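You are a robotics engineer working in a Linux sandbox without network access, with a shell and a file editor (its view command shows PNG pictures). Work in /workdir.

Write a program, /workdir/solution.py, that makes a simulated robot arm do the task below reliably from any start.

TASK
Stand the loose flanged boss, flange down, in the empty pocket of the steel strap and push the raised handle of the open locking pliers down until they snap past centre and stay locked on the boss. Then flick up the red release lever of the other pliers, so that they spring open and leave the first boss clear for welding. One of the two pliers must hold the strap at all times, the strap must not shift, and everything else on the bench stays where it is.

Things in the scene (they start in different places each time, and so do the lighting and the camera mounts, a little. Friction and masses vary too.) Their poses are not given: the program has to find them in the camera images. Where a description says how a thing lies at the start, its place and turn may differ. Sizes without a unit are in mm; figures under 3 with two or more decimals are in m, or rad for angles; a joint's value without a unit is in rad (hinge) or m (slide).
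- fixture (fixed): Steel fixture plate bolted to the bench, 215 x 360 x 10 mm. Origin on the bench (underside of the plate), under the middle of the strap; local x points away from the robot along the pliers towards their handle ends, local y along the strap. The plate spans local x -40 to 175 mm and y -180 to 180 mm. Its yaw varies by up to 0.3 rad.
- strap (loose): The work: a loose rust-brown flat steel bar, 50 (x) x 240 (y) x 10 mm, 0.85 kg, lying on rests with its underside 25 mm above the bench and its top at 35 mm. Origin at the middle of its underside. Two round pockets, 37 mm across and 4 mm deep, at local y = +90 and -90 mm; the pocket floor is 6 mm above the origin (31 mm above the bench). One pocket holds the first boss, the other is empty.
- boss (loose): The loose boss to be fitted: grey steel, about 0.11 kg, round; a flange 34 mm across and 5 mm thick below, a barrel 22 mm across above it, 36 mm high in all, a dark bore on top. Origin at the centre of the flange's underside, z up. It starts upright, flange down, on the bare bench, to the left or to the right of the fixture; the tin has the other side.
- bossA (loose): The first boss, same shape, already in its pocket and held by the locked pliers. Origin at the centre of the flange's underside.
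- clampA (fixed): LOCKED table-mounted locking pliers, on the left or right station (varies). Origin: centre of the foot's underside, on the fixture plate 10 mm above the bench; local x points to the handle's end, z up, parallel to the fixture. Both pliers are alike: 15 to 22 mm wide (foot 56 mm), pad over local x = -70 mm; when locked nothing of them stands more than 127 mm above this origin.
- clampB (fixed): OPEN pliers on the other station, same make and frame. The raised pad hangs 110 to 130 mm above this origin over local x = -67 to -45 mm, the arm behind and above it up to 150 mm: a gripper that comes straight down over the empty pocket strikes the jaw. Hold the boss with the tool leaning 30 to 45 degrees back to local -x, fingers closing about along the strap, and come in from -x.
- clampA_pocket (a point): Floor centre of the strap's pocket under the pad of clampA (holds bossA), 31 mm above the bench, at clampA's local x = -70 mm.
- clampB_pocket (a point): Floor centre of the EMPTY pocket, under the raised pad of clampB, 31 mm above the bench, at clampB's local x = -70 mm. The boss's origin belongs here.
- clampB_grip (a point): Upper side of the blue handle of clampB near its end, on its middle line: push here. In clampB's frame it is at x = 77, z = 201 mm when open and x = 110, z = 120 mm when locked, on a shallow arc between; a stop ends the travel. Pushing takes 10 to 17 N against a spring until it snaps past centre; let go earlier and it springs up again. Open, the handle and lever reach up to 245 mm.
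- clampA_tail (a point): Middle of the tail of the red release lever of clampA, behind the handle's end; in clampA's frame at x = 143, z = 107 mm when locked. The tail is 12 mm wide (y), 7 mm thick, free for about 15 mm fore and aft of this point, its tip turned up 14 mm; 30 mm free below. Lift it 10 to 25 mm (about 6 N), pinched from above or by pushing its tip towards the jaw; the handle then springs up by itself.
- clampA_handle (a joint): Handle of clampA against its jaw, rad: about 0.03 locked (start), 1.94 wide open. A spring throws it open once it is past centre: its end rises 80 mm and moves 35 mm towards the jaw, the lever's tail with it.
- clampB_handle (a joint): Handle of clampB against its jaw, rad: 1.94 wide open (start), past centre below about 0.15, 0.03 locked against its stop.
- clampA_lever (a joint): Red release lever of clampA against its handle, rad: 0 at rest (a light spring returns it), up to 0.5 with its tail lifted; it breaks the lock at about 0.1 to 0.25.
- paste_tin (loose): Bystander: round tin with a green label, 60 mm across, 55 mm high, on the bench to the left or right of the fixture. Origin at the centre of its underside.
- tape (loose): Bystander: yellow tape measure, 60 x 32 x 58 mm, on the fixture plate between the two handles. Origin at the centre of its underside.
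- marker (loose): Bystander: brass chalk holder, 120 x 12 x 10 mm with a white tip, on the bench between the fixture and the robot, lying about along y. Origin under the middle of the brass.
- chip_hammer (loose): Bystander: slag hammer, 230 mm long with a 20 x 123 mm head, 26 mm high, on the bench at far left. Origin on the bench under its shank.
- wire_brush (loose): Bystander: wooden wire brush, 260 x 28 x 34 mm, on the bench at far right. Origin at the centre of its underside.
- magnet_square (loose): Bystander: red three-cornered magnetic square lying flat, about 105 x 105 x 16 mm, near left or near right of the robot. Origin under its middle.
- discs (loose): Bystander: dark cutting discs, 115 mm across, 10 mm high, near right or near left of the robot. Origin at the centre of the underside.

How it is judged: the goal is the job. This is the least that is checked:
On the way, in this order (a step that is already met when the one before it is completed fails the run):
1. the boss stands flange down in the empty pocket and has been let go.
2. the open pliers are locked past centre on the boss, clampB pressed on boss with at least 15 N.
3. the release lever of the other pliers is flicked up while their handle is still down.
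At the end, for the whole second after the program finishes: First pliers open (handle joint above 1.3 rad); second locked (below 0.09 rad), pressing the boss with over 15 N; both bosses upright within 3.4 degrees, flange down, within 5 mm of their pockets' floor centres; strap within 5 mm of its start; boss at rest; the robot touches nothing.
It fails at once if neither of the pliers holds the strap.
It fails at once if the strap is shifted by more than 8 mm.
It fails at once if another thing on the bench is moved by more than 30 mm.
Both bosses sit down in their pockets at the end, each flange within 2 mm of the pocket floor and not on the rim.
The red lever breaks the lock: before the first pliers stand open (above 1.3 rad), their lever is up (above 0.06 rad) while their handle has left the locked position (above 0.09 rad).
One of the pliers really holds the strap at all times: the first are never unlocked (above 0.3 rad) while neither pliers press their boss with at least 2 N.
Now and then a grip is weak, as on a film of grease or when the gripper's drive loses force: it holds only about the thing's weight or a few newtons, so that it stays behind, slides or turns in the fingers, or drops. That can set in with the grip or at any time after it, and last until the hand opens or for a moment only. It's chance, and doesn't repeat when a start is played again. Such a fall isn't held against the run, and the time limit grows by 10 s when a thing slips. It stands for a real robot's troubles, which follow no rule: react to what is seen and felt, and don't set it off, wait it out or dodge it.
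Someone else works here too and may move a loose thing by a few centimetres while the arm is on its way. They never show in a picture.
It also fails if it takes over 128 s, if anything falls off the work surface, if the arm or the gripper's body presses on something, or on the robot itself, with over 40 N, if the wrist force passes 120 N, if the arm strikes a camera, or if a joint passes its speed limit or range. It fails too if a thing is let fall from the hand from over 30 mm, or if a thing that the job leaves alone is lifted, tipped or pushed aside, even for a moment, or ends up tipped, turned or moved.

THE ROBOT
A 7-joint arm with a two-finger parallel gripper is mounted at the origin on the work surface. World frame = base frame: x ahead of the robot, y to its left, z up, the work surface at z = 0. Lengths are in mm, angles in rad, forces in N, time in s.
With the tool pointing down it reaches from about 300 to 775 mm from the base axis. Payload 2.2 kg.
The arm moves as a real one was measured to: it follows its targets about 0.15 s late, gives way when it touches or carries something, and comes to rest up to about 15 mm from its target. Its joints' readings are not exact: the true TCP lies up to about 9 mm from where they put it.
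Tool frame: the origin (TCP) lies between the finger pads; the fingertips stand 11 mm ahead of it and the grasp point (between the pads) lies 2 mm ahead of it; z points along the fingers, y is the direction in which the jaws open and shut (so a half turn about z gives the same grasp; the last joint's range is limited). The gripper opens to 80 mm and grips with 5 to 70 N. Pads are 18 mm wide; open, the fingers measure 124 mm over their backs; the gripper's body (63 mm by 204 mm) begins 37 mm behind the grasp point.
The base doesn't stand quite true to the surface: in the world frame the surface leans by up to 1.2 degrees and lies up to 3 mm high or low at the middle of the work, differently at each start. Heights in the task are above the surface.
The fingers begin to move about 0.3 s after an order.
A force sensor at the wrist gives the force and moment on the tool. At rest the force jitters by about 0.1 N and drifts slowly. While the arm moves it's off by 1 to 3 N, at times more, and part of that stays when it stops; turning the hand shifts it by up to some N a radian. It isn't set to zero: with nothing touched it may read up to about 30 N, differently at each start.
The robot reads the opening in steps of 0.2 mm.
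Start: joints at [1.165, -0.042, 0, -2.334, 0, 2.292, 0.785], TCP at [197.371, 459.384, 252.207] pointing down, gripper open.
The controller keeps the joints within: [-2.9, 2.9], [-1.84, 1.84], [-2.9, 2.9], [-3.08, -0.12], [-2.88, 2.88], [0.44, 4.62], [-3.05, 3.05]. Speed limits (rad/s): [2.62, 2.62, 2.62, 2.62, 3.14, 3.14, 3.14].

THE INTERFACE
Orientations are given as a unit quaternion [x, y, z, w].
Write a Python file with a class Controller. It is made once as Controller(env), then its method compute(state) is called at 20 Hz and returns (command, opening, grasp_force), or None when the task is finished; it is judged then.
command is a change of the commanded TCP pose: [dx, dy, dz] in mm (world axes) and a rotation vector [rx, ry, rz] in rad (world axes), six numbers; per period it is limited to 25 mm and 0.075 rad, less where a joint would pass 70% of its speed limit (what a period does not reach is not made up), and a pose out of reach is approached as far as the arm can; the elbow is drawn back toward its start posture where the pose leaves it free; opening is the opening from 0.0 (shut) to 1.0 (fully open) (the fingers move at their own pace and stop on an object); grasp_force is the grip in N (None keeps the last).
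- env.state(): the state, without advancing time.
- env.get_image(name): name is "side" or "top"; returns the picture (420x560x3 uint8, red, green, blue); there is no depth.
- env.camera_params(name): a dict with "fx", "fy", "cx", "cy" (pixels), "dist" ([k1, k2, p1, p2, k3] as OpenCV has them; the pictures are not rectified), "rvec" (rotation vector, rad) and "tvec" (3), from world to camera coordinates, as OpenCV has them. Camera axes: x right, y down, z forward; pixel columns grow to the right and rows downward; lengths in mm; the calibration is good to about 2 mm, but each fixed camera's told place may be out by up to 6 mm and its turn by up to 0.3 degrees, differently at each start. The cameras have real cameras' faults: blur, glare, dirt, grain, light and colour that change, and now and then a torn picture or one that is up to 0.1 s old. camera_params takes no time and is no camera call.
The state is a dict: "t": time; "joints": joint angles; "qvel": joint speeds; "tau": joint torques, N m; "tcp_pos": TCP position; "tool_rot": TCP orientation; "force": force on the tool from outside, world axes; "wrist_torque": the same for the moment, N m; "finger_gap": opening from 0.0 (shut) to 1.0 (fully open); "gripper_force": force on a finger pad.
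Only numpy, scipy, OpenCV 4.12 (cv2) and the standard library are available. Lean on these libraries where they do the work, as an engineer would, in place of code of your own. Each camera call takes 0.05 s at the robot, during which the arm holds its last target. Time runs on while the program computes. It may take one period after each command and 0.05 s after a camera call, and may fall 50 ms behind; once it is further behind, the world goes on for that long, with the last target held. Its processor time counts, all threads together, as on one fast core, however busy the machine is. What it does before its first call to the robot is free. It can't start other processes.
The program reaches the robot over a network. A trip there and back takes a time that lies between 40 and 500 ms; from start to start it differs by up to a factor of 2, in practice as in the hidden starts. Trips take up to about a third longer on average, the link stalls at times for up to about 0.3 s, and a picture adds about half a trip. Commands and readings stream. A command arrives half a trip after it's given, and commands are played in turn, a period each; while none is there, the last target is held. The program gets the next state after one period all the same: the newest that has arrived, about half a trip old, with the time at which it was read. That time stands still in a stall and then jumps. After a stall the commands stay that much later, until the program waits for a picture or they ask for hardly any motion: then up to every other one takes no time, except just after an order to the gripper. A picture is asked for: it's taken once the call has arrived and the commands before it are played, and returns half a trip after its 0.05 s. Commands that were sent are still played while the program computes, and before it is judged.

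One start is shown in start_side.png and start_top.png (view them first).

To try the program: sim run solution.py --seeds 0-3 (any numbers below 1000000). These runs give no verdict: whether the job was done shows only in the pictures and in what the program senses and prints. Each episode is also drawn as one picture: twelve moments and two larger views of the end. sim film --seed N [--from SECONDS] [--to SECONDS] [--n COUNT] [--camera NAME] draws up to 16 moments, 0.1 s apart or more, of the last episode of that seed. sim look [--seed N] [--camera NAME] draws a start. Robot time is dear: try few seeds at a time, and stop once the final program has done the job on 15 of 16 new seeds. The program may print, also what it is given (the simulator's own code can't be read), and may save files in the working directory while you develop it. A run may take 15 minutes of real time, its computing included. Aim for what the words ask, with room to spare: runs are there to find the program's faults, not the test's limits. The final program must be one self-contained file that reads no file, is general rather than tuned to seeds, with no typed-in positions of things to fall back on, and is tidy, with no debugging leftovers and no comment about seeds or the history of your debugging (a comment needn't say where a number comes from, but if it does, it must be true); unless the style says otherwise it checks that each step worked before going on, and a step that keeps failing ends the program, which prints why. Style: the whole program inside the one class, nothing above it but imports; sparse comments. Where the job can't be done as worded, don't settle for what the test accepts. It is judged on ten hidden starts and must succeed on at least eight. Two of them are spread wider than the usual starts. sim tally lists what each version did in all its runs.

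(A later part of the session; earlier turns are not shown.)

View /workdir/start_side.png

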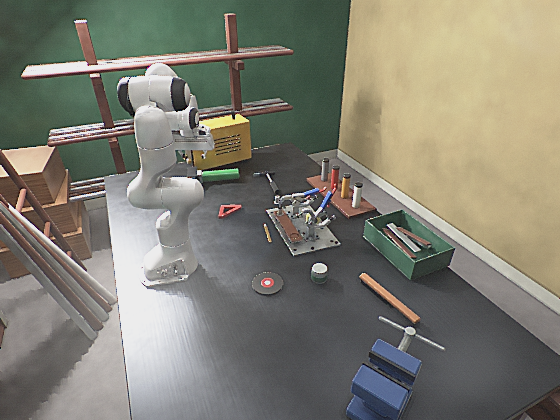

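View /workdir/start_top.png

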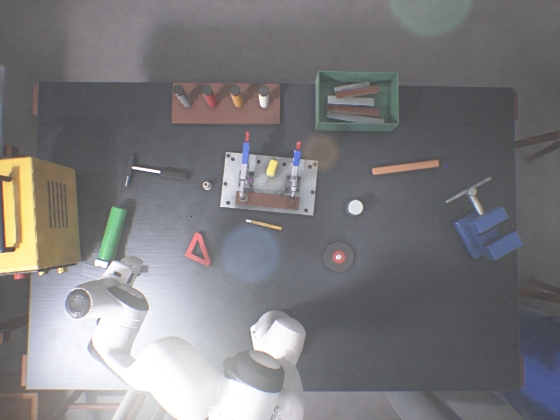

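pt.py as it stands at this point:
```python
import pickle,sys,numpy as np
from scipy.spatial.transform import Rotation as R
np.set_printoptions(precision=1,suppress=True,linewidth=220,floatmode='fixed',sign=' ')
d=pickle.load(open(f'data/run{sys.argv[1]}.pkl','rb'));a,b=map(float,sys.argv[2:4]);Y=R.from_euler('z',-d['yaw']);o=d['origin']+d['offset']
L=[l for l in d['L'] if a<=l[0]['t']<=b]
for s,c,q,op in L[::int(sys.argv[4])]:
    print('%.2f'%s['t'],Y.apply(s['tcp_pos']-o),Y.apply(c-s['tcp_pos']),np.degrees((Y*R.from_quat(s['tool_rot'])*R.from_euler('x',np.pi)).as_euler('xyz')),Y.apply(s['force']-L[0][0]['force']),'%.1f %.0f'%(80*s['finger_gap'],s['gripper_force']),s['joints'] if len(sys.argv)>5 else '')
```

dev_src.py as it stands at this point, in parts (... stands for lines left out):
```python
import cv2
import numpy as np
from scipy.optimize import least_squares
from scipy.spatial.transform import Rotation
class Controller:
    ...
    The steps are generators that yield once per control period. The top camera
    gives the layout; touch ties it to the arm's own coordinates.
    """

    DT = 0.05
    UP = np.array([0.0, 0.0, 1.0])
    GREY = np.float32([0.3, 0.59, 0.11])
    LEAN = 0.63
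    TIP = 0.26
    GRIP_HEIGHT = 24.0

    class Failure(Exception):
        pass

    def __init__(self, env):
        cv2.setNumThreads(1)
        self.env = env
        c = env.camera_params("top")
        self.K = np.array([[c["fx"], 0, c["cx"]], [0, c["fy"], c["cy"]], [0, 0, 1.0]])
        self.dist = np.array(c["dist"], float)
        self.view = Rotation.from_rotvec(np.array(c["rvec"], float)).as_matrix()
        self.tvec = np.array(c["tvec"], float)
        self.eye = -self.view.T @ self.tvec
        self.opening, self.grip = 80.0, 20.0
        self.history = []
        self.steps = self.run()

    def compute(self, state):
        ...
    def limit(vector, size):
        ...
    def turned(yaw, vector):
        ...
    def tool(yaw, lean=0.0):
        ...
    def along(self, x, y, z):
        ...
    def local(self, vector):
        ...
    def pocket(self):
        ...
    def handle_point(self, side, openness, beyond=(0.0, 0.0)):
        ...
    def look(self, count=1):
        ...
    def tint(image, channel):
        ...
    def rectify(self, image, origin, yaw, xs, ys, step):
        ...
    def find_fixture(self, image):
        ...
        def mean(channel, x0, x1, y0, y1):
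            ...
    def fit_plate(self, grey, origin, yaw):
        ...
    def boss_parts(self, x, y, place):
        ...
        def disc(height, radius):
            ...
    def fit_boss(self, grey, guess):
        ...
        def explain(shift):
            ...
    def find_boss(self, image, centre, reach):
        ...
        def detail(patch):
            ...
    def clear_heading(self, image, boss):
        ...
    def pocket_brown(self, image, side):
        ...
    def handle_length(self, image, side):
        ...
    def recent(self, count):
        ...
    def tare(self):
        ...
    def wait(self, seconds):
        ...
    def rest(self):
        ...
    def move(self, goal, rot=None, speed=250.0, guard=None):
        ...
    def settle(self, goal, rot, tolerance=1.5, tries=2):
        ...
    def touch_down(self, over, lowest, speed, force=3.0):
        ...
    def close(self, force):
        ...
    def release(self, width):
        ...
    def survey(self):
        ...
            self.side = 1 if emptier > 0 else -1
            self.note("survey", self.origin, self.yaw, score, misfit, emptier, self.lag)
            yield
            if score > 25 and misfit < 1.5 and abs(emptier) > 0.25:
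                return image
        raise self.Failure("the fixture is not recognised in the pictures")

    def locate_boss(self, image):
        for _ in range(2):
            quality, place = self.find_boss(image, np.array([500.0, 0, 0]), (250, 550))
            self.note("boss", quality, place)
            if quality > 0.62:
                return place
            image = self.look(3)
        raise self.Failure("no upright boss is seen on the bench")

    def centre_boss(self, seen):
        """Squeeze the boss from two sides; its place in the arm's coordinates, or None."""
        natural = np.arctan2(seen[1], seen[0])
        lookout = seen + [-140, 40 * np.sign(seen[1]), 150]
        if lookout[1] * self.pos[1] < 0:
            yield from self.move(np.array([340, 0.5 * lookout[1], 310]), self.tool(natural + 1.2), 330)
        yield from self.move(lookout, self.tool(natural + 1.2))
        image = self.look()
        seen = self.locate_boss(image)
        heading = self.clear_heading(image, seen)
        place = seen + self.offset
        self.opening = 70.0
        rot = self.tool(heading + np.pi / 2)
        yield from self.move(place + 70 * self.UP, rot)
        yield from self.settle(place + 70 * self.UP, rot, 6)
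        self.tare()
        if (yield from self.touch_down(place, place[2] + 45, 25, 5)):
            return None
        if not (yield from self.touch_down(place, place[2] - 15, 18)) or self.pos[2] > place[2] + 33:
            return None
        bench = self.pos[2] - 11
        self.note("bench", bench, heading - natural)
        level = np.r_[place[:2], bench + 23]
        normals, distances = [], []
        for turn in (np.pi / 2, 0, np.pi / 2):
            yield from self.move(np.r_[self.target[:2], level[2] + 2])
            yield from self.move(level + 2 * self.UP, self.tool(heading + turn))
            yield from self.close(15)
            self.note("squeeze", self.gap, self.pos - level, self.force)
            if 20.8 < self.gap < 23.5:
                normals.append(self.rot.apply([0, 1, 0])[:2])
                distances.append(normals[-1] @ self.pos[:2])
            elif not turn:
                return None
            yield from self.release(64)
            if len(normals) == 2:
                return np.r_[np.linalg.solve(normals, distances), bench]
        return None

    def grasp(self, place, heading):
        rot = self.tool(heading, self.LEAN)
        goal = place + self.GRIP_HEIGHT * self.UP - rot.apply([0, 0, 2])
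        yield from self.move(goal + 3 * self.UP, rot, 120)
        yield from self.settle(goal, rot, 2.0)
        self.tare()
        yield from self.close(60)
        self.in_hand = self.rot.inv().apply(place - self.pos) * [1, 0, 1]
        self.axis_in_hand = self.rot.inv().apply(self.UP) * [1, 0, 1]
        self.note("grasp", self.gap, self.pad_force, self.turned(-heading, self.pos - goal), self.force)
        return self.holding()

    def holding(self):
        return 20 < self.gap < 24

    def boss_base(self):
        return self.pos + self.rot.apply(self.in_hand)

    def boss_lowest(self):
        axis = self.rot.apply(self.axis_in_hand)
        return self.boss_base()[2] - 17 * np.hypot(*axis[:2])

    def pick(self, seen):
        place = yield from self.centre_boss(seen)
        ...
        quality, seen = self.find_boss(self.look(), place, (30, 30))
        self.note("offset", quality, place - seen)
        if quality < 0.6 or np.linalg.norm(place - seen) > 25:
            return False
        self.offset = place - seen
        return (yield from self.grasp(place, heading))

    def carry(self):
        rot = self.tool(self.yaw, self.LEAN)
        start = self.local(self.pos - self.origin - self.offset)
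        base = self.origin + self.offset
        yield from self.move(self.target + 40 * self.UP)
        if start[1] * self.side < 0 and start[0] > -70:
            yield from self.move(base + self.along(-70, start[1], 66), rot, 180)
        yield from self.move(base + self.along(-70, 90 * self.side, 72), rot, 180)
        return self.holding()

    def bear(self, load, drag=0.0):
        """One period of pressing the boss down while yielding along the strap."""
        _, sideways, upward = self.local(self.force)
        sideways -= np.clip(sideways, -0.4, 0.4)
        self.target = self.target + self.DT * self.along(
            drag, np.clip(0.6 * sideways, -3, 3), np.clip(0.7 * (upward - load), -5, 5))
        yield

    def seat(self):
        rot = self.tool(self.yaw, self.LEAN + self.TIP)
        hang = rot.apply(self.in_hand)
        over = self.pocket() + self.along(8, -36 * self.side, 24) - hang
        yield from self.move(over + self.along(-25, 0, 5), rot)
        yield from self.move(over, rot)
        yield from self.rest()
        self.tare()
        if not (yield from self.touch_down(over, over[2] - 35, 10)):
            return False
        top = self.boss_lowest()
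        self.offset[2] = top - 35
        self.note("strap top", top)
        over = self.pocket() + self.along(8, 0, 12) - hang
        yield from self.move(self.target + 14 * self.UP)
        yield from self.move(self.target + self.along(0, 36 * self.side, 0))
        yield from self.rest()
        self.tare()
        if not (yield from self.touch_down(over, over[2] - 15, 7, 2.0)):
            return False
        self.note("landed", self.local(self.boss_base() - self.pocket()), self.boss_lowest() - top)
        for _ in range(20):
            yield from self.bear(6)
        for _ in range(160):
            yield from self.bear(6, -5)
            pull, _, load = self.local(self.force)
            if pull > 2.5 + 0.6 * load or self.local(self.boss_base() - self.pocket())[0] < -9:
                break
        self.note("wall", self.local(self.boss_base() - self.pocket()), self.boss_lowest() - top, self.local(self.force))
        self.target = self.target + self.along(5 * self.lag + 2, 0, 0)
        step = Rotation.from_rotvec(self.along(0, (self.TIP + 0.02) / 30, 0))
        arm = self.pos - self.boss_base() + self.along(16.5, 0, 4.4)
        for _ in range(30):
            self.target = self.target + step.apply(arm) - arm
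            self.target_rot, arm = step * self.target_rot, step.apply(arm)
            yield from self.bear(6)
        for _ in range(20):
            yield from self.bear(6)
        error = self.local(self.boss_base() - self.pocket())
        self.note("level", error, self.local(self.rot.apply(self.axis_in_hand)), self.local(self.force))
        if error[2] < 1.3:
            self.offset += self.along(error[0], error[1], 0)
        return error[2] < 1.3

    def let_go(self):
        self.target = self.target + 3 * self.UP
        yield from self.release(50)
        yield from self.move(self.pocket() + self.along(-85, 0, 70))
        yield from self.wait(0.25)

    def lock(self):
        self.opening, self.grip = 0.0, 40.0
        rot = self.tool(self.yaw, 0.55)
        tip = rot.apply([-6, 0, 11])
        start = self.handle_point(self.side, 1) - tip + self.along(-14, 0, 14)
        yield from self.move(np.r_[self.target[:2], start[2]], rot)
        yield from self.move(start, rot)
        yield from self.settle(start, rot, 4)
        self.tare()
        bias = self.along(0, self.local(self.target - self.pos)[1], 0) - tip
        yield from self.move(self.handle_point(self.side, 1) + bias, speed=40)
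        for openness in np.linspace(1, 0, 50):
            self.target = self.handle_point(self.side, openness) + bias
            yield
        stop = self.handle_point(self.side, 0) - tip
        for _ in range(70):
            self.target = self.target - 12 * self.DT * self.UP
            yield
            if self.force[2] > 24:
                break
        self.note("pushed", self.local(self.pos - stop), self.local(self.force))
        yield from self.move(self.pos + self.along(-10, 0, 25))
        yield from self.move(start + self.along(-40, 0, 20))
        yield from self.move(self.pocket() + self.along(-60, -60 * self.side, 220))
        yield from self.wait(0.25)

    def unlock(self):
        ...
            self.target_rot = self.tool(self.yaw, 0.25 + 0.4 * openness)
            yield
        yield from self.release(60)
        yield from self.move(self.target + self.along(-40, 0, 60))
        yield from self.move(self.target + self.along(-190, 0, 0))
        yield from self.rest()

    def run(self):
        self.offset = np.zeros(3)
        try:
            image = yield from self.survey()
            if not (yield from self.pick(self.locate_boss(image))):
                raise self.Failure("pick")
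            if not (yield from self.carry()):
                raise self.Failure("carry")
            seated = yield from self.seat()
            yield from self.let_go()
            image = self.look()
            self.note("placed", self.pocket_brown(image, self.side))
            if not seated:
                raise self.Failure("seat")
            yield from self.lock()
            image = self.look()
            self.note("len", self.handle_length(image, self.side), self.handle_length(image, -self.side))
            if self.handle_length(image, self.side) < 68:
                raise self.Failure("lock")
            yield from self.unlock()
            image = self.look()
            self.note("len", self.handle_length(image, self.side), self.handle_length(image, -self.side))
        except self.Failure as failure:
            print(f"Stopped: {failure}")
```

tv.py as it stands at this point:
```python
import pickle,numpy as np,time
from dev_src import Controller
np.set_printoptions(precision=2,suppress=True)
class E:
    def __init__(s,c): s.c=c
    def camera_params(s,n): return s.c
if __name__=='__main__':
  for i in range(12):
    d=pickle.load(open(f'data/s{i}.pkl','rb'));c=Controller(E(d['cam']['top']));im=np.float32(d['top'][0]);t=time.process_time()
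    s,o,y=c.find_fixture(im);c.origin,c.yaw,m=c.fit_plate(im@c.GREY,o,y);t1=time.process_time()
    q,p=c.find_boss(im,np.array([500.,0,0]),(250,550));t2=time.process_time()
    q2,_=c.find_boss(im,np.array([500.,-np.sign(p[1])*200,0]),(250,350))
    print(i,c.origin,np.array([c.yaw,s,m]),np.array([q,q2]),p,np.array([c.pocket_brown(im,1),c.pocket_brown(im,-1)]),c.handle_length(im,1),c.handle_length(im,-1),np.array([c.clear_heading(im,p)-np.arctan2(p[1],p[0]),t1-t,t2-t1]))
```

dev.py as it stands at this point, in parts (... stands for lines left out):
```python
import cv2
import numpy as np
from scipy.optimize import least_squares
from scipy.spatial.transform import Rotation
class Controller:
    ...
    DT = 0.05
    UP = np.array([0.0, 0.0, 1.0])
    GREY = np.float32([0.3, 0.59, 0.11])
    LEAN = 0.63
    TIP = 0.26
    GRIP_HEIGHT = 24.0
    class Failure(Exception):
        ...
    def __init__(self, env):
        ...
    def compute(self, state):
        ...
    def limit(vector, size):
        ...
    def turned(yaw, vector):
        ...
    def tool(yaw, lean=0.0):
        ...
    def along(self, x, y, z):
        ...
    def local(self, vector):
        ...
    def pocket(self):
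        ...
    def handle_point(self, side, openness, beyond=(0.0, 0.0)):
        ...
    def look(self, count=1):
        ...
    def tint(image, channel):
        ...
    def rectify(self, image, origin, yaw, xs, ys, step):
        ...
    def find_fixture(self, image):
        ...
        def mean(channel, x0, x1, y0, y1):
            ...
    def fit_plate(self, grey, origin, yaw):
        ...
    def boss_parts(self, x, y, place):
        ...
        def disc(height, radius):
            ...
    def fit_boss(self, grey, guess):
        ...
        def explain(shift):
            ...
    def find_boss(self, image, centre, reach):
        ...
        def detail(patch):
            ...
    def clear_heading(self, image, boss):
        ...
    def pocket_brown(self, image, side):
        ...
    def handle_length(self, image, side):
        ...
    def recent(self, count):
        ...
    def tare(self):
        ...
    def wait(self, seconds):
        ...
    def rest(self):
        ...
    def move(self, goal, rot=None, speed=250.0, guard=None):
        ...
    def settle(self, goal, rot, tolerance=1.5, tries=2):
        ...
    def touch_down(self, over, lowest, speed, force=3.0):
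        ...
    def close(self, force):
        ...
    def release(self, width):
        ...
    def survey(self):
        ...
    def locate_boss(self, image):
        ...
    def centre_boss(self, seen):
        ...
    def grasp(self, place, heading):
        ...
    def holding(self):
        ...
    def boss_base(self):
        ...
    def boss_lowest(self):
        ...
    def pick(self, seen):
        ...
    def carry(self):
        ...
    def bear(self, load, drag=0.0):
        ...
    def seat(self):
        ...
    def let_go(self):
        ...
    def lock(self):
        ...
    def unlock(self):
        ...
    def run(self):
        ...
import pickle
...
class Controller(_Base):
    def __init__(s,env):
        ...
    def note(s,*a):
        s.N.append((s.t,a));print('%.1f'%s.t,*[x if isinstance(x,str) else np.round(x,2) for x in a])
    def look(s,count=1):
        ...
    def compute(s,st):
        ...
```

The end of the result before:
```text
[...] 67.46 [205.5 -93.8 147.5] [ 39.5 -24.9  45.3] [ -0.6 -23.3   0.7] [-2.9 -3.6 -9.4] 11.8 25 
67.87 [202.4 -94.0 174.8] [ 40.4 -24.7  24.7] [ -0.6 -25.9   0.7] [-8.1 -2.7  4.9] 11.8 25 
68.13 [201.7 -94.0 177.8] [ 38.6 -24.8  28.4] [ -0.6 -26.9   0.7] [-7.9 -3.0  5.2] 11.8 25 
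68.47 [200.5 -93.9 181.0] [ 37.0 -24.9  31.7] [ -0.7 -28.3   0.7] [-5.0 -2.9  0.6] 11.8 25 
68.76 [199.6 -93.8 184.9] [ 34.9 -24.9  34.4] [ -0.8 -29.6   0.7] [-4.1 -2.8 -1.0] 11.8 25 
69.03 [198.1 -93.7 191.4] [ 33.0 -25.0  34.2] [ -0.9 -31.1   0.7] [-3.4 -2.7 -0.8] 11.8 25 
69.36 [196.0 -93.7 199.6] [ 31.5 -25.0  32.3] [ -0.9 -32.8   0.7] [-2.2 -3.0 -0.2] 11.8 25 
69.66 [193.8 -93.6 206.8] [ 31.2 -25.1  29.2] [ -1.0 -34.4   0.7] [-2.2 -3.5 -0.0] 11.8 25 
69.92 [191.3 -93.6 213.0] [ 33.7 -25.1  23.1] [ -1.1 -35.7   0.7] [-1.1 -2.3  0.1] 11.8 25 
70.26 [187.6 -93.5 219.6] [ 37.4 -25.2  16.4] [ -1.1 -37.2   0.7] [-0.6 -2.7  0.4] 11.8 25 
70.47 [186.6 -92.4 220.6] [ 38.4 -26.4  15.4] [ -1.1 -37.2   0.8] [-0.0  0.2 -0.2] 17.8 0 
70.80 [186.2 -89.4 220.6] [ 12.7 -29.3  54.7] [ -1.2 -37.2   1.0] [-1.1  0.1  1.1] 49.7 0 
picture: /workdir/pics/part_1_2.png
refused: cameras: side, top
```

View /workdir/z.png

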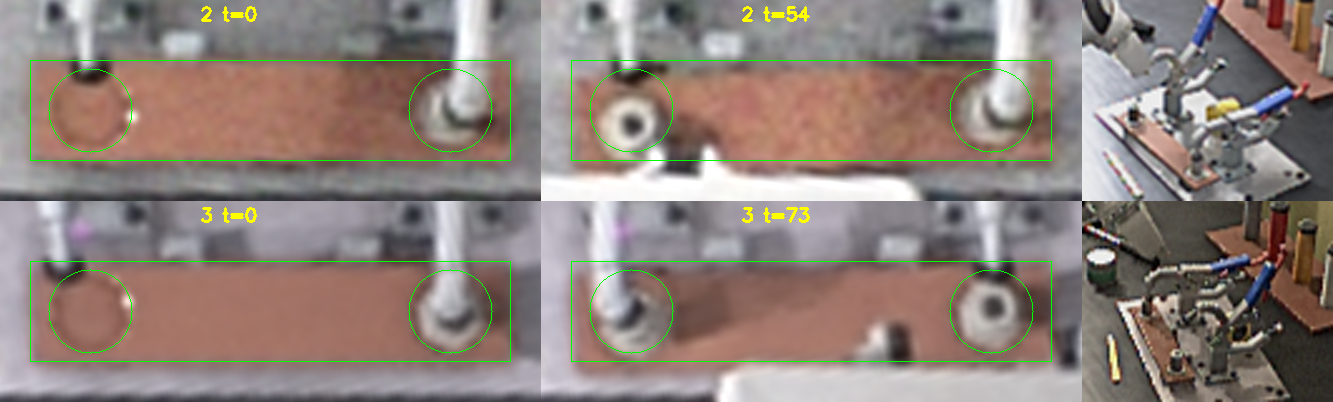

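```bash
cd /workdir; python3 pt.py 2 41 45.2 3 j; python3 pt.py 3 53 62 7 j;  python3 pt.py 2 31 41 8 | cut -c1-140
```

```text
41.03 [-2.7 90.5 57.2] [-5.6  0.6  2.2] [ -0.6 -36.5   1.6] [ 0.0  0.0  0.0] 29.2 0 [ 0.0  0.5  0.0 -2.7 -0.0  3.9  0.7]
41.17 [-3.4 91.1 56.6] [-26.2  -0.3  14.4] [ -0.5 -36.3   1.6] [ 0.4 -0.1  0.3] 42.1 0 [ 0.0  0.5  0.0 -2.7 -0.0  3.9  0.7]
41.32 [-3.4 91.1 56.5] [-58.7  -0.8  32.1] [ -0.5 -36.3   1.6] [ 0.4  0.1  0.4] 49.5 0 [ 0.0  0.5  0.0 -2.7 -0.0  3.9  0.7]
41.51 [-3.7 91.1 56.4] [-79.7  -1.0  43.7] [ -0.5 -36.2   1.6] [ 1.4 -0.0  0.5] 49.9 0 [ 0.0  0.5  0.0 -2.7 -0.0  3.9  0.7]
41.62 [-9.1 90.9 56.0] [-75.9  -0.9  45.0] [ -0.5 -35.8   1.6] [ 2.9 -0.5 -0.3] 49.9 0 [ 0.0  0.5  0.0 -2.8 -0.0  3.9  0.7]
41.80 [-35.9  90.2  65.3] [-49.1  -0.2  35.7] [ -0.7 -35.0   1.5] [ 0.7  1.0 -2.1] 49.9 0 [ 0.0  0.4  0.0 -2.8 -0.0  3.9  0.7]
42.37 [-83.7  89.9 101.5] [-1.3  0.1 14.4] [ -1.1 -35.7   1.5] [ 0.5  0.1 -0.0] 49.9 0 [ 0.0  0.3  0.0 -3.0 -0.0  3.9  0.7]
42.54 [-83.7  89.9 101.5] [-1.3  0.1 52.6] [ -1.1 -35.7   1.5] [ 0.6  0.2  0.5] 49.9 0 [ 0.0  0.3  0.0 -3.0 -0.0  3.9  0.7]
42.67 [-83.7  89.9 101.5] [-1.3  0.1 97.4] [ -1.1 -35.7   1.5] [ 0.6 -0.1  0.4] 49.9 0 [ 0.0  0.3  0.0 -3.0 -0.0  3.9  0.7]
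42.86 [-82.6  89.8 103.4] [ -2.4   0.2 127.4] [ -1.0 -35.6   1.4] [ 0.1 -0.2 -0.8] 49.9 0 [ 0.0  0.3  0.0 -3.0 -0.0  3.9  0.7]
43.01 [-72.7  91.8 122.0] [-10.7  -1.8 115.5] [ -0.3 -35.2   1.2] [ 1.0 -1.9 -0.8] 43.1 0 [ 0.0  0.1  0.0 -3.0 -0.1  3.8  0.8]
43.10 [-63.8  97.8 144.5] [ 4.3 -7.8 93.0] [  1.4 -35.3   0.8] [ 0.7  1.8  2.2] 34.4 0 [-0.0  0.0  0.1 -3.0 -0.2  3.7  0.8]
43.29 [-63.2  88.2 189.7] [ 49.7   1.8  47.9] [  0.5 -33.8   1.1] [ 0.3 -0.8  1.2] 15.4 0 [-0.0 -0.2 -0.0 -3.0 -0.4  3.4  1.0]
43.42 [-66.2  84.8 216.7] [ 108.8    5.2   20.8] [ -0.5 -33.4   1.1] [ 3.0  1.3  1.2] 2.7 0 [ 0.1 -0.3 -0.2 -3.0 -0.5  3.3  1.1]
43.62 [-68.4  91.2 229.1] [161.9  -1.2   8.4] [ -0.0 -33.5   1.1] [-1.2  0.6  0.3] 0.4 0 [ 0.2 -0.4 -0.2 -3.0 -0.5  3.2  1.1]
43.75 [-48.6  89.9 234.4] [ 174.4    0.1    3.1] [  0.1 -33.9   1.0] [-1.2  0.2 -0.2] 0.4 0 [ 0.2 -0.4 -0.3 -3.0 -0.5  3.2  1.1]
43.80 [-34.5  89.0 237.5] [ 166.9    1.0    0.1] [  0.6 -34.2   0.4] [ 0.8  2.1  0.3] 0.4 0 [ 0.2 -0.3 -0.3 -2.9 -0.5  3.2  1.1]
44.05 [  36.2   87.7  227.1] [ 96.2   2.3  10.4] [  1.9 -32.9  -1.7] [ 1.9  0.7 -0.4] 0.4 0 [ 0.6 -0.1 -0.6 -2.7 -0.2  3.2  0.9]
44.20 [  55.5   89.6  219.9] [ 76.9   0.4  17.6] [  0.8 -32.4  -0.9] [ 1.6  0.4 -0.4] 0.4 0 [ 0.9 -0.0 -0.8 -2.7  0.0  3.2  0.7]
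44.35 [  62.5   88.1  220.1] [ 69.9   1.9  17.4] [  0.8 -32.6  -1.3] [ 0.8  0.2 -0.0] 0.4 0 [ 1.0 -0.0 -0.9 -2.6  0.2  3.2  0.6]
44.51 [  68.1   87.8  222.4] [ 64.3   2.2  15.1] [  0.6 -32.7  -0.7] [ 1.0  0.3  0.6] 0.4 0 [ 1.1  0.0 -0.9 -2.6  0.4  3.2  0.4]
44.66 [  68.9   89.8  221.4] [ 63.5   0.2  16.2] [  0.5 -32.6  -0.6] [ 0.6  0.9  0.0] 0.4 0 [ 1.0  0.0 -0.9 -2.6  0.4  3.2  0.4]
44.82 [  68.7   89.3  220.7] [ 63.6   0.7  16.8] [  0.4 -32.5  -0.7] [ 0.4  0.3  0.4] 0.4 0 [ 1.0  0.0 -0.8 -2.6  0.4  3.2  0.4]
44.92 [  68.7   88.7  220.6] [ 63.7   1.3  16.9] [  0.5 -32.5  -0.7] [ 0.4  0.1  0.5] 0.4 0 [ 1.0  0.0 -0.8 -2.6  0.4  3.2  0.4]
45.11 [  68.6   88.8  220.4] [ 75.7   1.5  20.3] [  0.5 -32.5  -0.7] [ 0.6  0.3  0.1] 0.4 0 [ 0.9  0.0 -0.7 -2.6  0.4  3.2  0.4]
45.20 [  68.6   88.8  220.3] [ 96.7   1.9  26.0] [  0.5 -32.5  -0.7] [ 0.3  0.5  0.4] 0.4 0 [ 0.9  0.0 -0.7 -2.6  0.4  3.2  0.4]
53.01 [ 155.3   86.5  139.8] [  0.4   1.5  16.9] [  1.2 -30.1  -0.5] [ 0.0  0.0  0.0] 0.4 17 [ 0.5  0.6 -0.4 -2.0 -0.1  3.1  1.3]
53.33 [ 155.4   86.6  139.6] [-23.3   0.8  48.7] [  1.2 -30.2  -0.5] [-1.8 -0.6  3.2] 0.4 19 [ 0.5  0.6 -0.4 -2.0 -0.1  3.1  1.3]
53.70 [ 151.0   86.6  141.3] [-57.7   3.4 114.6] [  1.8 -32.1  -0.6] [ 28.2   5.6 -22.5] 0.4 4 [ 0.6  0.6 -0.4 -2.1 -0.1  3.1  1.3]
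54.05 [ 127.6   94.4  168.9] [-87.9 -25.1  86.3] [  1.5 -33.2   0.2] [ 21.5   5.5 -33.5] 0.4 0 [ 0.7  0.5 -0.5 -2.1 -0.1  3.1  1.4]
54.35 [  90.2   95.2  230.2] [-143.7  -62.6   21.1] [  1.9 -32.4  -0.2] [ 22.4   8.1 -28.8] 0.4 0 [ 0.9  0.3 -0.7 -2.3 -0.3  3.0  1.5]
54.74 [  28.2   65.7  218.4] [-88.2 -35.7  32.6] [ -1.2 -32.3   0.9] [ 23.3   9.6 -31.1] 0.4 0 [ 1.1  0.1 -0.9 -2.4 -0.8  3.0  1.9]
55.68 [-52.4  37.1 221.9] [ 41.9 -28.9  14.3] [  1.9 -31.2  -0.5] [ 22.1   6.7 -30.8] 0.4 0 [ 0.9 -0.2 -0.8 -2.6 -1.2  2.9  2.2]
56.01 [-46.8  28.9 220.3] [148.9 -70.1 -17.9] [  1.6 -30.5  -1.7] [ 22.0   7.3 -29.4] 0.6 0 [ 0.9 -0.2 -0.8 -2.6 -1.2  2.9  2.2]
56.39 [  12.3    0.7  206.8] [183.8 -83.2 -32.8] [  1.4 -25.7  -2.1] [ 22.1   6.8 -29.6] 35.1 0 [ 0.8  0.0 -0.8 -2.6 -0.5  3.0  1.6]
56.72 [ 94.0 -36.3 190.8] [119.0 -53.7 -21.8] [ -0.0 -23.4  -0.9] [ 22.9   5.8 -31.2] 45.0 0 [ 0.5  0.2 -0.5 -2.3  0.1  2.9  1.0]
57.08 [165.7 -64.5 157.0] [ 47.3 -25.5  12.0] [ -1.5 -19.1  -0.5] [ 23.5   6.1 -31.3] 45.0 0 [ 0.3  0.5 -0.3 -2.0  0.1  2.8  0.9]
57.44 [171.1 -60.6 154.1] [ 41.9 -29.4  14.9] [ -0.9 -18.7  -0.5] [ 22.1   6.8 -30.7] 45.0 0 [ 0.2  0.5 -0.3 -2.0  0.1  2.8  0.9]
57.80 [171.7 -60.7 153.2] [ 56.9 -40.3  21.6] [ -0.6 -18.6  -0.2] [ 22.4   6.7 -30.8] 45.0 0 [ 0.2  0.5 -0.3 -2.0  0.1  2.8  0.9]
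58.16 [172.9 -61.2 153.1] [ 71.5 -50.8  27.5] [ -0.7 -18.5   0.4] [ 21.4   7.4 -31.1] 45.0 0 [ 0.2  0.5 -0.2 -2.0  0.1  2.8  0.9]
58.50 [196.6 -85.5 173.9] [ 47.7 -26.5   6.7] [  0.1 -15.0  -0.6] [ 23.6   5.5 -30.2] 45.0 0 [ 0.1  0.5 -0.2 -1.9  0.1  2.6  0.8]
58.86 [199.9 -81.1 167.0] [ 44.5 -30.9  13.6] [  0.3 -14.1   0.0] [ 22.3   7.7 -31.2] 45.0 0 [ 0.1  0.5 -0.2 -1.8  0.1  2.6  0.8]
59.20 [200.8 -82.6 167.3] [ 44.7 -30.1  13.4] [  0.2 -14.2   0.3] [ 22.3   6.8 -31.2] 45.0 0 [ 0.0  0.5 -0.1 -1.8  0.1  2.6  0.8]
59.51 [200.9 -82.4 167.1] [ 55.6 -36.9  15.1] [  0.2 -14.2   0.7] [ 22.5   6.6 -30.9] 45.0 0 [ 0.0  0.5 -0.1 -1.8  0.1  2.6  0.8]
59.89 [207.5 -88.3 171.3] [ 49.0 -31.1  10.9] [  0.0 -14.5   0.7] [ 21.6   8.0 -30.5] 45.0 0 [ 0.0  0.5 -0.1 -1.8  0.1  2.6  0.8]
60.27 [212.2 -89.5 169.5] [ 44.4 -29.9  12.8] [ -0.0 -14.4   0.9] [ 22.1   7.2 -31.4] 45.0 0 [-0.0  0.5 -0.1 -1.8  0.1  2.6  0.8]
60.58 [212.6 -90.0 169.7] [ 44.0 -29.4   1.8] [ -0.0 -14.4   1.1] [ 22.5   7.0 -30.9] 45.0 0 [-0.0  0.5 -0.1 -1.8  0.1  2.6  0.8]
60.94 [212.6 -89.8 169.5] [ 43.9 -29.6 -34.4] [ -0.0 -14.4   1.2] [ 22.3   6.7 -30.8] 45.0 0 [-0.0  0.5 -0.1 -1.8  0.0  2.6  0.8]
61.28 [210.6 -90.5 146.8] [ 45.9 -28.9 -14.6] [ -0.4 -14.0   1.0] [ 22.6   6.3 -29.2] 45.0 0 [-0.0  0.6 -0.1 -1.8  0.0  2.6  0.8]
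61.65 [213.1 -90.7 115.8] [ 43.5 -28.7  16.4] [ -0.8 -16.3   0.9] [ 22.0   7.3 -30.0] 45.0 0 [-0.0  0.6 -0.1 -1.8  0.0  2.7  0.9]
61.97 [213.7 -90.5 116.4] [ 42.1 -28.2  18.4] [ -0.8 -16.5   0.9] [ 22.4   7.0 -30.9] 45.0 0 [-0.0  0.6 -0.1 -1.8  0.0  2.7  0.9]
31.02 [  7.1  91.1  62.6] [ 1.2  0.8 -5.3] [ -0.7 -50.7   1.3] [ 0.0  0.0  0.0] 20.9 60 
31.41 [  7.2  91.2  62.4] [ 1.3  0.8 -3.5] [ -0.8 -50.7   1.5] [-0.5  0.4  2.3] 20.9 60 
31.84 [  7.4  91.2  62.2] [ 1.1  0.8 -3.6] [ -1.0 -50.7   1.6] [-1.7  0.2  4.1] 20.9 60 
32.24 [  7.4  91.2  62.2] [ 0.6  0.8 -3.6] [ -1.1 -50.7   1.8] [-1.5  0.3  4.4] 20.9 60 
32.63 [  7.4  91.2  62.2] [-1.4  0.8 -3.5] [ -1.1 -50.7   1.8] [-1.6  0.3  4.8] 20.9 60 
33.06 [  7.4  91.2  62.3] [-3.4  0.8 -3.5] [ -1.2 -50.7   1.8] [-1.5  0.3  4.0] 20.9 60 
33.44 [  7.2  91.2  62.3] [-5.2  0.8 -3.7] [ -1.2 -50.8   1.8] [-0.4  0.3  3.5] 20.9 60 
33.83 [  6.9  91.2  62.3] [-6.9  0.7 -4.0] [ -1.2 -51.0   1.9] [ 0.9  0.8  3.2] 20.9 60 
34.26 [  5.9  91.1  62.3] [-7.9  0.9 -4.3] [ -1.2 -51.1   1.9] [ 1.4  0.4  3.4] 20.9 60 
34.62 [  4.2  91.1  62.3] [-8.2  0.8 -4.6] [ -1.2 -51.2   1.9] [ 0.9  0.5  3.2] 20.9 60 
35.04 [  2.2  91.1  62.2] [-8.2  0.8 -4.7] [ -1.2 -51.2   1.8] [ 1.0  0.4  3.4] 20.9 60 
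35.42 [  0.5  91.1  62.2] [-8.5  0.8 -4.9] [ -1.2 -51.3   1.8] [ 0.7  0.6  3.7] 20.9 60 
35.84 [-0.7 90.9 62.2] [-9.3  1.0 -5.1] [ -1.2 -51.4   1.8] [ 2.3  0.3  3.5] 20.9 60 
36.22 [-1.2 90.7 62.3] [-10.7   1.3  -5.4] [ -1.3 -51.5   1.8] [ 3.4  0.2  3.0] 20.9 60 
36.66 [-2.9 90.6 62.3] [-11.1   1.3  -5.7] [ -1.3 -51.6   1.8] [ 3.1  0.0  3.5] 20.9 60 
37.06 [-4.7 90.5 62.2] [-11.3   1.3  -5.8] [ -1.3 -51.7   1.8] [ 3.7  0.3  3.5] 20.9 60 
37.42 [-6.4 90.4 62.2] [-11.6   1.4  -6.0] [ -1.3 -51.7   1.7] [ 3.4  0.3  3.7] 20.9 60 
37.82 [-8.2 90.2 62.2] [-6.1  1.4 -6.2] [ -1.3 -51.8   1.7] [ 3.7 -0.2  4.0] 20.9 60 
38.22 [-9.7 90.1 62.2] [-2.4  1.4 -7.0] [ -1.3 -51.8   1.7] [ 3.3 -0.6  3.9] 20.9 60 
38.65 [-9.0 90.0 61.7] [-0.9  1.4 -7.3] [ -1.3 -51.2   1.7] [-2.3  0.9  8.6] 20.9 60 
39.05 [-6.0 90.0 60.9] [-1.8  1.4 -6.5] [ -1.2 -47.0   1.9] [-2.9 -0.2  8.7] 20.9 60 
39.43 [-3.4 89.9 60.0] [-3.4  1.4 -5.0] [ -0.9 -42.7   1.8] [-1.6  0.7  8.1] 20.9 60 
39.84 [-1.3 90.0 59.1] [-5.4  1.3 -3.4] [ -0.7 -38.2   1.7] [ 0.7  0.1  4.3] 20.9 60 
40.25 [-1.3 90.2 58.9] [-5.5  1.0 -3.3] [ -0.6 -37.2   1.7] [ 1.6 -0.2  3.9] 20.9 60 
40.59 [-1.3 90.2 58.9] [-5.5  1.0 -0.3] [ -0.6 -37.2   1.7] [ 1.6  0.0  3.6] 20.9 60
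```

```bash
cd /workdir; cat > ed.py <<'E'
import re
class Ed:
    def __init__(s,f='dev_src.py'): s.f=f; s.t=open(f).read()
    def fn(s,name,new):
        m=re.search(r'^    def %s\(.*?(?=^    (def |# |@)|\Z)'%name,s.t,re.S|re.M); assert m,name
        s.t=s.t[:m.start()]+(new.strip('\n')+'\n\n' if new else '')+s.t[m.end():]
    def sub(s,a,b): assert s.t.count(a)==1,(a,s.t.count(a)); s.t=s.t.replace(a,b)
    def save(s): open(s.f,'w').write(s.t.rstrip()+'\n')
E
cat > e1.py <<'E'
from ed import Ed
e=Ed()
e.sub("    LEAN = 0.63\n    TIP = 0.26\n","    TIP = 0.24\n")
e.fn('handle_length','''
    def lockedness(self, image, side):
        """How much better the blue seen fits a locked handle than a raised one."""
        along, across = np.mgrid[-88:33:4, -20:21:4]
        sleeve = (along > -64) & (along < 12) & (np.abs(across) < 10)
        blue, fits = self.tint(image, 2), []
        for openness in (0, 1):
            line = np.array([self.handle_point(side, openness, (x, -4)) for x in along[:, 0]])
            points = line[:, None] - self.offset + across[..., None] * self.along(0, 1, 0)
            pixels = cv2.projectPoints(points.reshape(-1, 3), self.view, self.tvec, self.K, self.dist)[0]
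            seen = cv2.remap(blue, np.float32(pixels), None, cv2.INTER_LINEAR)
            fits.append(np.corrcoef(seen.ravel(), sleeve.ravel())[0, 1])
        return fits[0] - fits[1]
''')
e.fn('move','''
    def move(self, goal, rot=None, speed=230.0, abort=None):
        """Move the target along a line with ramped speed; false if abort() stopped it."""
        start, start_rot = self.target.copy(), self.target_rot
        rot = start_rot if rot is None else rot
        turn = (rot * start_rot.inv()).as_rotvec()
        swing = rot.apply([0, 0, -230]) - start_rot.apply([0, 0, -230])
        length = max(np.linalg.norm(goal - start), np.linalg.norm(goal - start + swing))
        seconds = max(length / speed, np.linalg.norm(turn) / 1.4)
        pace = np.convolve(np.ones(int(seconds / self.DT) + 1), np.ones(6 if seconds > 0.06 else 2))
        for share in np.cumsum(pace) / pace.sum():
            self.target = start + share * (goal - start)
            self.target_rot = Rotation.from_rotvec(share * turn) * start_rot
            yield
            if abort and abort():
                yield from self.move(self.pos.copy())
                return False
        return True
''')
e.fn('settle','''
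    def settle(self, goal, rot, tolerance, tries=2):
        """Take out what friction, load and speed limits leave between the free arm and its goal."""
        yield from self.rest()
        for _ in range(tries):
            error, twist = goal - self.pos, rot * self.rot.inv()
            if np.abs(error).max() < tolerance and twist.magnitude() < 0.025 + 0.005 * tolerance:
                return
            if np.linalg.norm(self.sent - self.pos) > 13:
                self.note("RESYNC", self.sent - self.pos)
                self.target, self.target_rot = self.sent, self.sent_rot = self.pos.copy(), self.rot
            yield from self.move(self.target + error, twist * self.target_rot, 150)
            yield from self.rest()

    def bumped(self):
        return np.linalg.norm(self.force) > 9
''')
e.sub('''        lookout = seen + [-140, 40 * np.sign(seen[1]), 150]
        if lookout[1] * self.pos[1] < 0:
            yield from self.move(np.array([340, 0.5 * lookout[1], 310]), self.tool(natural + 1.2), 330)
        yield from self.move(lookout, self.tool(natural + 1.2))
''','''        lookout = seen + [-130, 60 * np.sign(seen[1]), 170]
        if lookout[1] * self.pos[1] < 0:
            yield from self.move(np.r_[0.9 * self.pos[:2] + [40, 0], 310])
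            yield from self.move(np.array([400, 0.8 * lookout[1], 310]), self.tool(natural + 1.2), 350)
        yield from self.move(lookout, self.tool(natural + 1.2))
''')
e.sub('''        if (yield from self.touch_down(place, place[2] + 45, 25, 5)):
            return None
        if not (yield from self.touch_down(place, place[2] - 15, 18)) or self.pos[2] > place[2] + 33:
''','''        if not (yield from self.touch_down(place, place[2] - 15, 22)) or self.pos[2] > place[2] + 35:
''')
e.sub("level = np.r_[place[:2], bench + 23]","level = np.r_[place[:2], bench + 25]")
e.sub("np.r_[self.target[:2], level[2] + 2]","np.r_[self.target[:2], level[2]]")
e.sub("self.move(level + 2 * self.UP, ","self.move(level, ")
e.fn('grasp','''
    def grasp(self, place, heading):
        rot = self.tool(heading, self.lean)
        goal = place + self.GRIP_HEIGHT * self.UP - rot.apply([0, 0, 2])
        yield from self.move(goal + 2 * self.UP, rot, 120)
        yield from self.settle(goal, rot, 2.5)
        self.tare()
        yield from self.close(60)
        self.in_hand = self.rot.inv().apply(place - self.pos) * [1, 0, 1]
        self.axis_in_hand = self.rot.inv().apply(self.UP) * [1, 0, 1]
        self.note("grasp", self.gap, self.pad_force, self.turned(-heading, self.pos - goal), self.force)
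        return 20 < self.gap < 24
''')
e.fn('holding','''
    def lost(self):
        return self.gap < 12
''')
e.fn('boss_lowest','''
    def lip(self):
        """The edge of the flange nearest the robot, from the pocket's floor in fixture axes."""
        backward = np.cross(self.axis_in_hand, [0, -1, 0])
        return self.local(self.boss_base() + 17 * self.rot.apply(backward) - self.pocket())

    def pick_heading(self, place):
        x, y, _ = self.local(place - self.offset - self.origin)
        if abs(y) < 280:
            return self.yaw - 0.2 * np.sign(y) * (abs(y) > 140 and x > -50)
        return (self.yaw + np.arctan2(place[1], place[0])) / 2
''')
e.fn('pick','''
    def first_pick(self, seen):
        """Pick up the boss, and learn from it the offset between camera and arm."""
        place = yield from self.centre_boss(seen)
        yield from self.release(64)
        if place is None:
            yield from self.move(np.r_[self.target[:2], 120])
            return False
        heading = self.pick_heading(place)
        yield from self.move(self.target + 30 * self.UP)
        yield from self.move(place + self.turned(heading, [-60, 0, 70]), self.tool(heading, self.lean))
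        yield from self.wait(0.2)
        quality, seen = self.find_boss(self.look(), place * [1, 1, 0], (30, 30))
        self.note("offset", quality, place - seen, seen)
        if quality < 0.5 or np.linalg.norm((place - seen)[:2]) > 25:
            return False
        self.offset = place - seen
        self.calibrated = yield from self.grasp(place, heading)
        return self.calibrated

    def pick_again(self, seen):
        place = seen + self.offset
        heading = self.pick_heading(place)
        hover = place + self.turned(heading, [-40, 0, 45])
        rot = self.tool(heading, self.lean)
        self.opening = 64.0
        yield from self.move(hover, rot)
        yield from self.settle(hover, rot, 8)
        held = yield from self.grasp(place, heading)
        self.calibrated = held or abs(self.local(seen - self.origin)[1]) < 220
        return held
''')
e.fn('carry','''
    def carry(self):
        """Bring the boss along the front of the fixture, low where the arm has room to fold."""
        base = self.origin + self.offset
        lane, height = (-65, 60) if self.local(base)[0] > 430 else (-45, 80)
        x, y, z = self.local(self.pos - base)
        path = [(x, y, max(height, z + 18))]
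        if z < 45:
            if x > lane:
                path.append((lane, y, height))
            path.append((lane, 54 * self.side, height))
            path.append((-45, 54 * self.side, 84))
        for index, point in enumerate(path):
            rot = self.tool(self.yaw, self.lean) if index else None
            if not (yield from self.move(base + self.along(*point), rot, 200, self.lost)):
                return False
        return True
''')
e.fn('bear','''
    def bear(self, drag=None):
        """One period of pressing the boss down lightly while giving way to the pocket's wall."""
        pull, sideways, load = self.local(self.force)
        sideways -= np.clip(sideways, -0.3, 0.3)
        self.target = self.target + self.DT * self.along(
            np.clip(pull - 0.3, -3, 3) if drag is None else -drag,
            np.clip(0.8 * sideways, -3, 3), np.clip(0.7 * (load - 4.5), -5, 5))
        yield
''')
e.fn('seat','''
    def seat(self):
        """Dip the tilted flange into the pocket, draw it home and level it; true if it feels seated."""
        rot = self.tool(self.yaw, self.lean + self.TIP)
        hang = rot.apply(self.in_hand)
        over = self.pocket() + self.along(7, -36 * self.side, 24) - hang
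        if not (yield from self.move(over, rot, 120, self.lost)):
            return False
        yield from self.settle(over, rot, 9)
        self.tare()
        if self.lost() or not (yield from self.touch_down(over, over[2] - 35, 10, 2.0)):
            return False
        self.offset[2] += self.lip()[2] - 4
        self.note("strap top", self.offset[2])
        over = self.pocket() + self.along(7, 0, 12) - hang
        yield from self.move(self.target + 13 * self.UP)
        yield from self.move(self.target + self.along(0, 36 * self.side, 0), speed=80)
        yield from self.rest()
        self.tare()
        if self.lost() or not (yield from self.touch_down(over, over[2] - 12, 7, 1.8)):
            return False
        self.note("landed", self.lip())
        self.target = self.target + self.along(-2, 0, 0)
        for _ in range(120):
            pull, _, load = self.local(self.force)
            short, _, height = self.lip() + [17, 0, 0]
            if pull > 1.0 + 0.35 * max(load, 3) or short < (0.5 if height < 1.2 else -5):
                break
            yield from self.bear(np.clip(0.8 * short, 2, 5))
        self.note("wall", self.lip(), self.local(self.force))
        self.target = self.target + self.along(2 * self.lag, 0, 1)
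        step = Rotation.from_rotvec(self.along(0, self.TIP / 45, 0))
        arm = self.pos - self.pocket() - self.along(*self.lip())
        for _ in range(45):
            self.target = self.target + step.apply(arm) - arm
            self.target_rot, arm = step * self.target_rot, step.apply(arm)
            yield from self.bear()
        for tick in range(50):
            yield from self.bear()
            error = self.local(self.boss_base() - self.pocket())
            if tick * self.DT > self.lag and error[2] < 0.8:
                break
        self.note("level", error, self.local(self.rot.apply(self.axis_in_hand)), self.local(self.force), self.gap, self.pad_force)
        seated = abs(error[2]) < 1.5 and self.gap > 20
        if seated:
            self.offset += self.along(0.5 * error[0], error[1], 0)
        return seated
''')
e.fn('let_go','''
    def let_go(self):
        """Open the hand and draw it back out of the camera's way."""
        heading = self.target_rot.as_euler("xyz")[2]
        self.target = self.target + 2 * self.UP
        yield from self.release(60)
        goal = self.target + self.turned(heading, [-48, 0, 40])
        if self.rot.apply(self.UP)[2] < -0.97:
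            goal = self.target + [-130, 0, 50]
            yield from self.move(goal)
        else:
            yield from self.move(goal, self.tool(heading, self.lean - 0.15))
        yield from self.wait(0.2)

    def place_boss(self, image):
        seen = self.locate_boss(image)
        for _ in range(4):
            pick = self.pick_again if self.calibrated else self.first_pick
            felt = (yield from pick(seen)) and (yield from self.carry()) and (yield from self.seat())
            yield from self.let_go()
            seen = self.locate_boss(self.look(2))
            miss = np.linalg.norm((seen + self.offset - self.pocket())[:2])
            self.note("placed", felt, self.local(seen + self.offset - self.pocket()))
            if felt and miss < 4.5:
                return
        raise self.Failure("the boss could not be seated in the pocket")
''')
e.fn('locate_boss','''
    def locate_boss(self, image):
        """Where the camera sees the loose boss: on the strap's free end, the plate or the bench."""
        for _ in range(2):
            if self.calibrated:
                quality, place = self.find_boss(image, self.origin + self.along(0, 70 * self.side, 33), (40, 50))
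                x, y, _ = self.local(place - self.origin)
                self.note("on strap", quality, x, y)
                if quality > 0.45 and abs(x) < 25 and abs(y) < 120:
                    return place
            quality, place = self.find_boss(image, np.array([500.0, 0, 0]), (250, 550))
            self.note("boss", quality, place)
            if quality > 0.55:
                x, y, _ = self.local(place - self.origin)
                on_plate = -40 < x < 175 and abs(y) < 180
                return place + on_plate * 10 * (self.eye - place) / self.eye[2]
            image = self.look(3)
        raise self.Failure("no upright loose boss is seen")
''')
e.fn('lock','''
    def push_handle(self):
        self.opening, self.grip = 0.0, 40.0
        base = self.origin + self.offset
        rot = self.tool(self.yaw, 0.5)
        tip = rot.apply([-6, 0, 11])
        start = self.handle_point(self.side, 1) - tip + self.along(-14, 0, 14)
        if self.local(self.target - base)[0] < 0:
            yield from self.move(base + self.along(-45, 90 * self.side, 195), self.tool(self.yaw, 0.1))
        yield from self.move(start + self.along(-15, 0, 0), rot)
        yield from self.settle(self.target.copy(), rot, 6)
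        self.tare()
        start = self.handle_point(self.side, 1) - tip + self.along(0, self.local(self.target - self.pos)[1], 0)
        yield from self.move(start, speed=50)
        for openness in np.linspace(1, 0, 50):
            self.target = start + self.handle_point(self.side, openness) - self.handle_point(self.side, 1)
            yield
            if np.linalg.norm(self.force) > 35:
                break
        stop = self.handle_point(self.side, 0) - tip
        for _ in range(80):
            if np.linalg.norm(self.force) > 35 or self.force[2] > 22 or self.pos[2] < stop[2] - 20:
                break
            self.target = self.target - 8 * self.DT * self.UP
            yield
        self.note("pushed", self.local(self.pos - stop), self.local(self.force))
        yield from self.move(self.pos + self.along(-8, 0, 25), speed=60)
        yield from self.move(base + self.along(55, 90 * self.side, 215))
        yield from self.wait(0.2)
''')
e.fn('unlock','''
    def lift_lever(self):
        """Pinch the red tail, lift it until the lock breaks and let it rise with the handle."""
        side, tail = -self.side, (33.0, -13.0)
        rot = self.tool(self.yaw, 0.25)
        self.opening = 50.0
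        goal = self.handle_point(side, 0, tail) + self.UP
        yield from self.move(goal + 55 * self.UP, rot)
        yield from self.settle(goal + 55 * self.UP, rot, 7)
        self.tare()
        if (yield from self.move(self.target - 55 * self.UP, None, 70, self.bumped)):
            yield from self.settle(goal, rot, 3.5)
            self.tare()
            yield from self.close(25)
            self.note("pinch", self.gap, self.local(self.pos - goal), self.local(self.force))
        if 9 < self.gap < 15:
            start = self.target - self.handle_point(side, 0, tail)
            for openness in np.linspace(0, 0.85, 70):
                self.target = start + self.handle_point(side, openness, tail)
                self.target_rot = self.tool(self.yaw, 0.25 + 0.4 * openness)
                yield
                if np.linalg.norm(self.force) > 35:
                    break
        yield from self.release(60)
        x = self.local(self.target - self.origin - self.offset)[0]
        yield from self.move(self.origin + self.offset + self.along(x - 30, 90 * side, 295))
        yield from self.move(self.origin + self.offset + self.along(50, -50 * side, 295), rot)
        yield from self.wait(0.2)

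    def work_pliers(self, action, side, locked, complaint):
        for _ in range(3):
            yield from action()
            image = self.look(2)
            self.note("lockedness", self.lockedness(image, side))
            if (self.lockedness(image, side) > 0) == locked:
                return
        raise self.Failure(complaint)
''')
e.fn('run','''
    def run(self):
        try:
            image = yield from self.survey()
            self.lean = np.interp(np.linalg.norm(self.pocket()[:2]), [400, 470], [0.54, 0.62])
            yield from self.place_boss(image)
            yield from self.work_pliers(self.push_handle, self.side, True, "the open pliers do not lock")
            yield from self.work_pliers(self.lift_lever, -self.side, False, "the first pliers do not open")
        except self.Failure as failure:
            print(f"Stopped: {failure}")
''')
e.sub("        self.history = []\n","        self.history = []\n        self.offset, self.calibrated = np.zeros(3), False\n")
e.save()
E
python3 e1.py; sed -i 's/c.handle_length(im,1),c.handle_length(im,-1)/np.array([c.lockedness(im,1),c.lockedness(im,-1)])/' tv.py; python3 tv.py
sed -i "s/x if isinstance(x,str) else np.round(x,2)/x if isinstance(x,(str,bool,np.bool_)) else np.round(x,2)/" wrap.txt
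```

```text
0 [ 435.22 -115.23    0.  ] [-0.38 46.2   0.15] [0.8  0.37] [379.96 368.15   0.  ] [0.83 0.2 ] [-0.04  0.44] [0.3  0.16 0.08]
1 [453.07 157.26   0.  ] [ 0.4  48.25  0.24] [0.89 0.37] [ 513.12 -265.54    0.  ] [ 1.06 -0.02] [-0.17  0.1 ] [0.   0.14 0.07]
2 [478.54 -40.91   0.  ] [ 0.13 47.94  0.42] [0.9  0.39] [460.29 229.11   0.  ] [1.01 0.11] [-0.01  0.28] [0.   0.13 0.06]
3 [509.97  49.37   0.  ] [-0.18 47.57  0.38] [0.9  0.46] [ 511.07 -252.65    0.  ] [0.95 0.09] [-0.42 -0.  ] [0.   0.18 0.09]
4 [467.88 -39.56   0.  ] [-0.22 47.84  0.26] [0.87 0.37] [532.24 310.04   0.  ] [0.97 0.17] [-0.21  0.33] [0.   0.2  0.09]
5 [501.2  103.56   0.  ] [ 0.44 46.56  0.34] [0.86 0.36] [ 386.43 -312.75    0.  ] [0.05 1.05] [ 0.44 -0.15] [-0.15  0.22  0.12]
6 [462.64 -89.37   0.  ] [-0.15 46.41  0.3 ] [0.92 0.37] [484.21 374.59   0.  ] [0.19 1.  ] [ 0.11 -0.21] [0.   0.11 0.04]
7 [504.85  14.3    0.  ] [-0.22 48.3   0.25] [0.87 0.  ] [502.58 249.98   0.  ] [0.96 0.12] [-0.19  0.  ] [0.6  0.2  0.06]
8 [475.38   6.     0.  ] [ 0.01 48.34  0.33] [0.93 0.  ] [455.09 235.05   0.  ] [0.17 0.94] [ 0.26 -0.16] [0.45 0.14 0.08]
9 [ 448.04 -104.11    0.  ] [-0.35 49.04  0.36] [0.66 0.44] [463.4  352.45   0.  ] [0.09 1.08] [ 0.07 -0.19] [0.75 0.17 0.09]
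10 [490.4  -96.53   0.  ] [-0.48 47.89  0.17] [0.72 0.38] [552.84 410.37   0.  ] [0.99 0.24] [-0.05  0.39] [-0.75  0.15  0.07]
11 [408.56 -71.44   0.  ] [-0.13 48.01  0.53] [0.86 0.48] [414.42 242.59   0.  ] [0.1 1.1] [ 0.09 -0.4 ] [-0.75  0.17  0.08]
```

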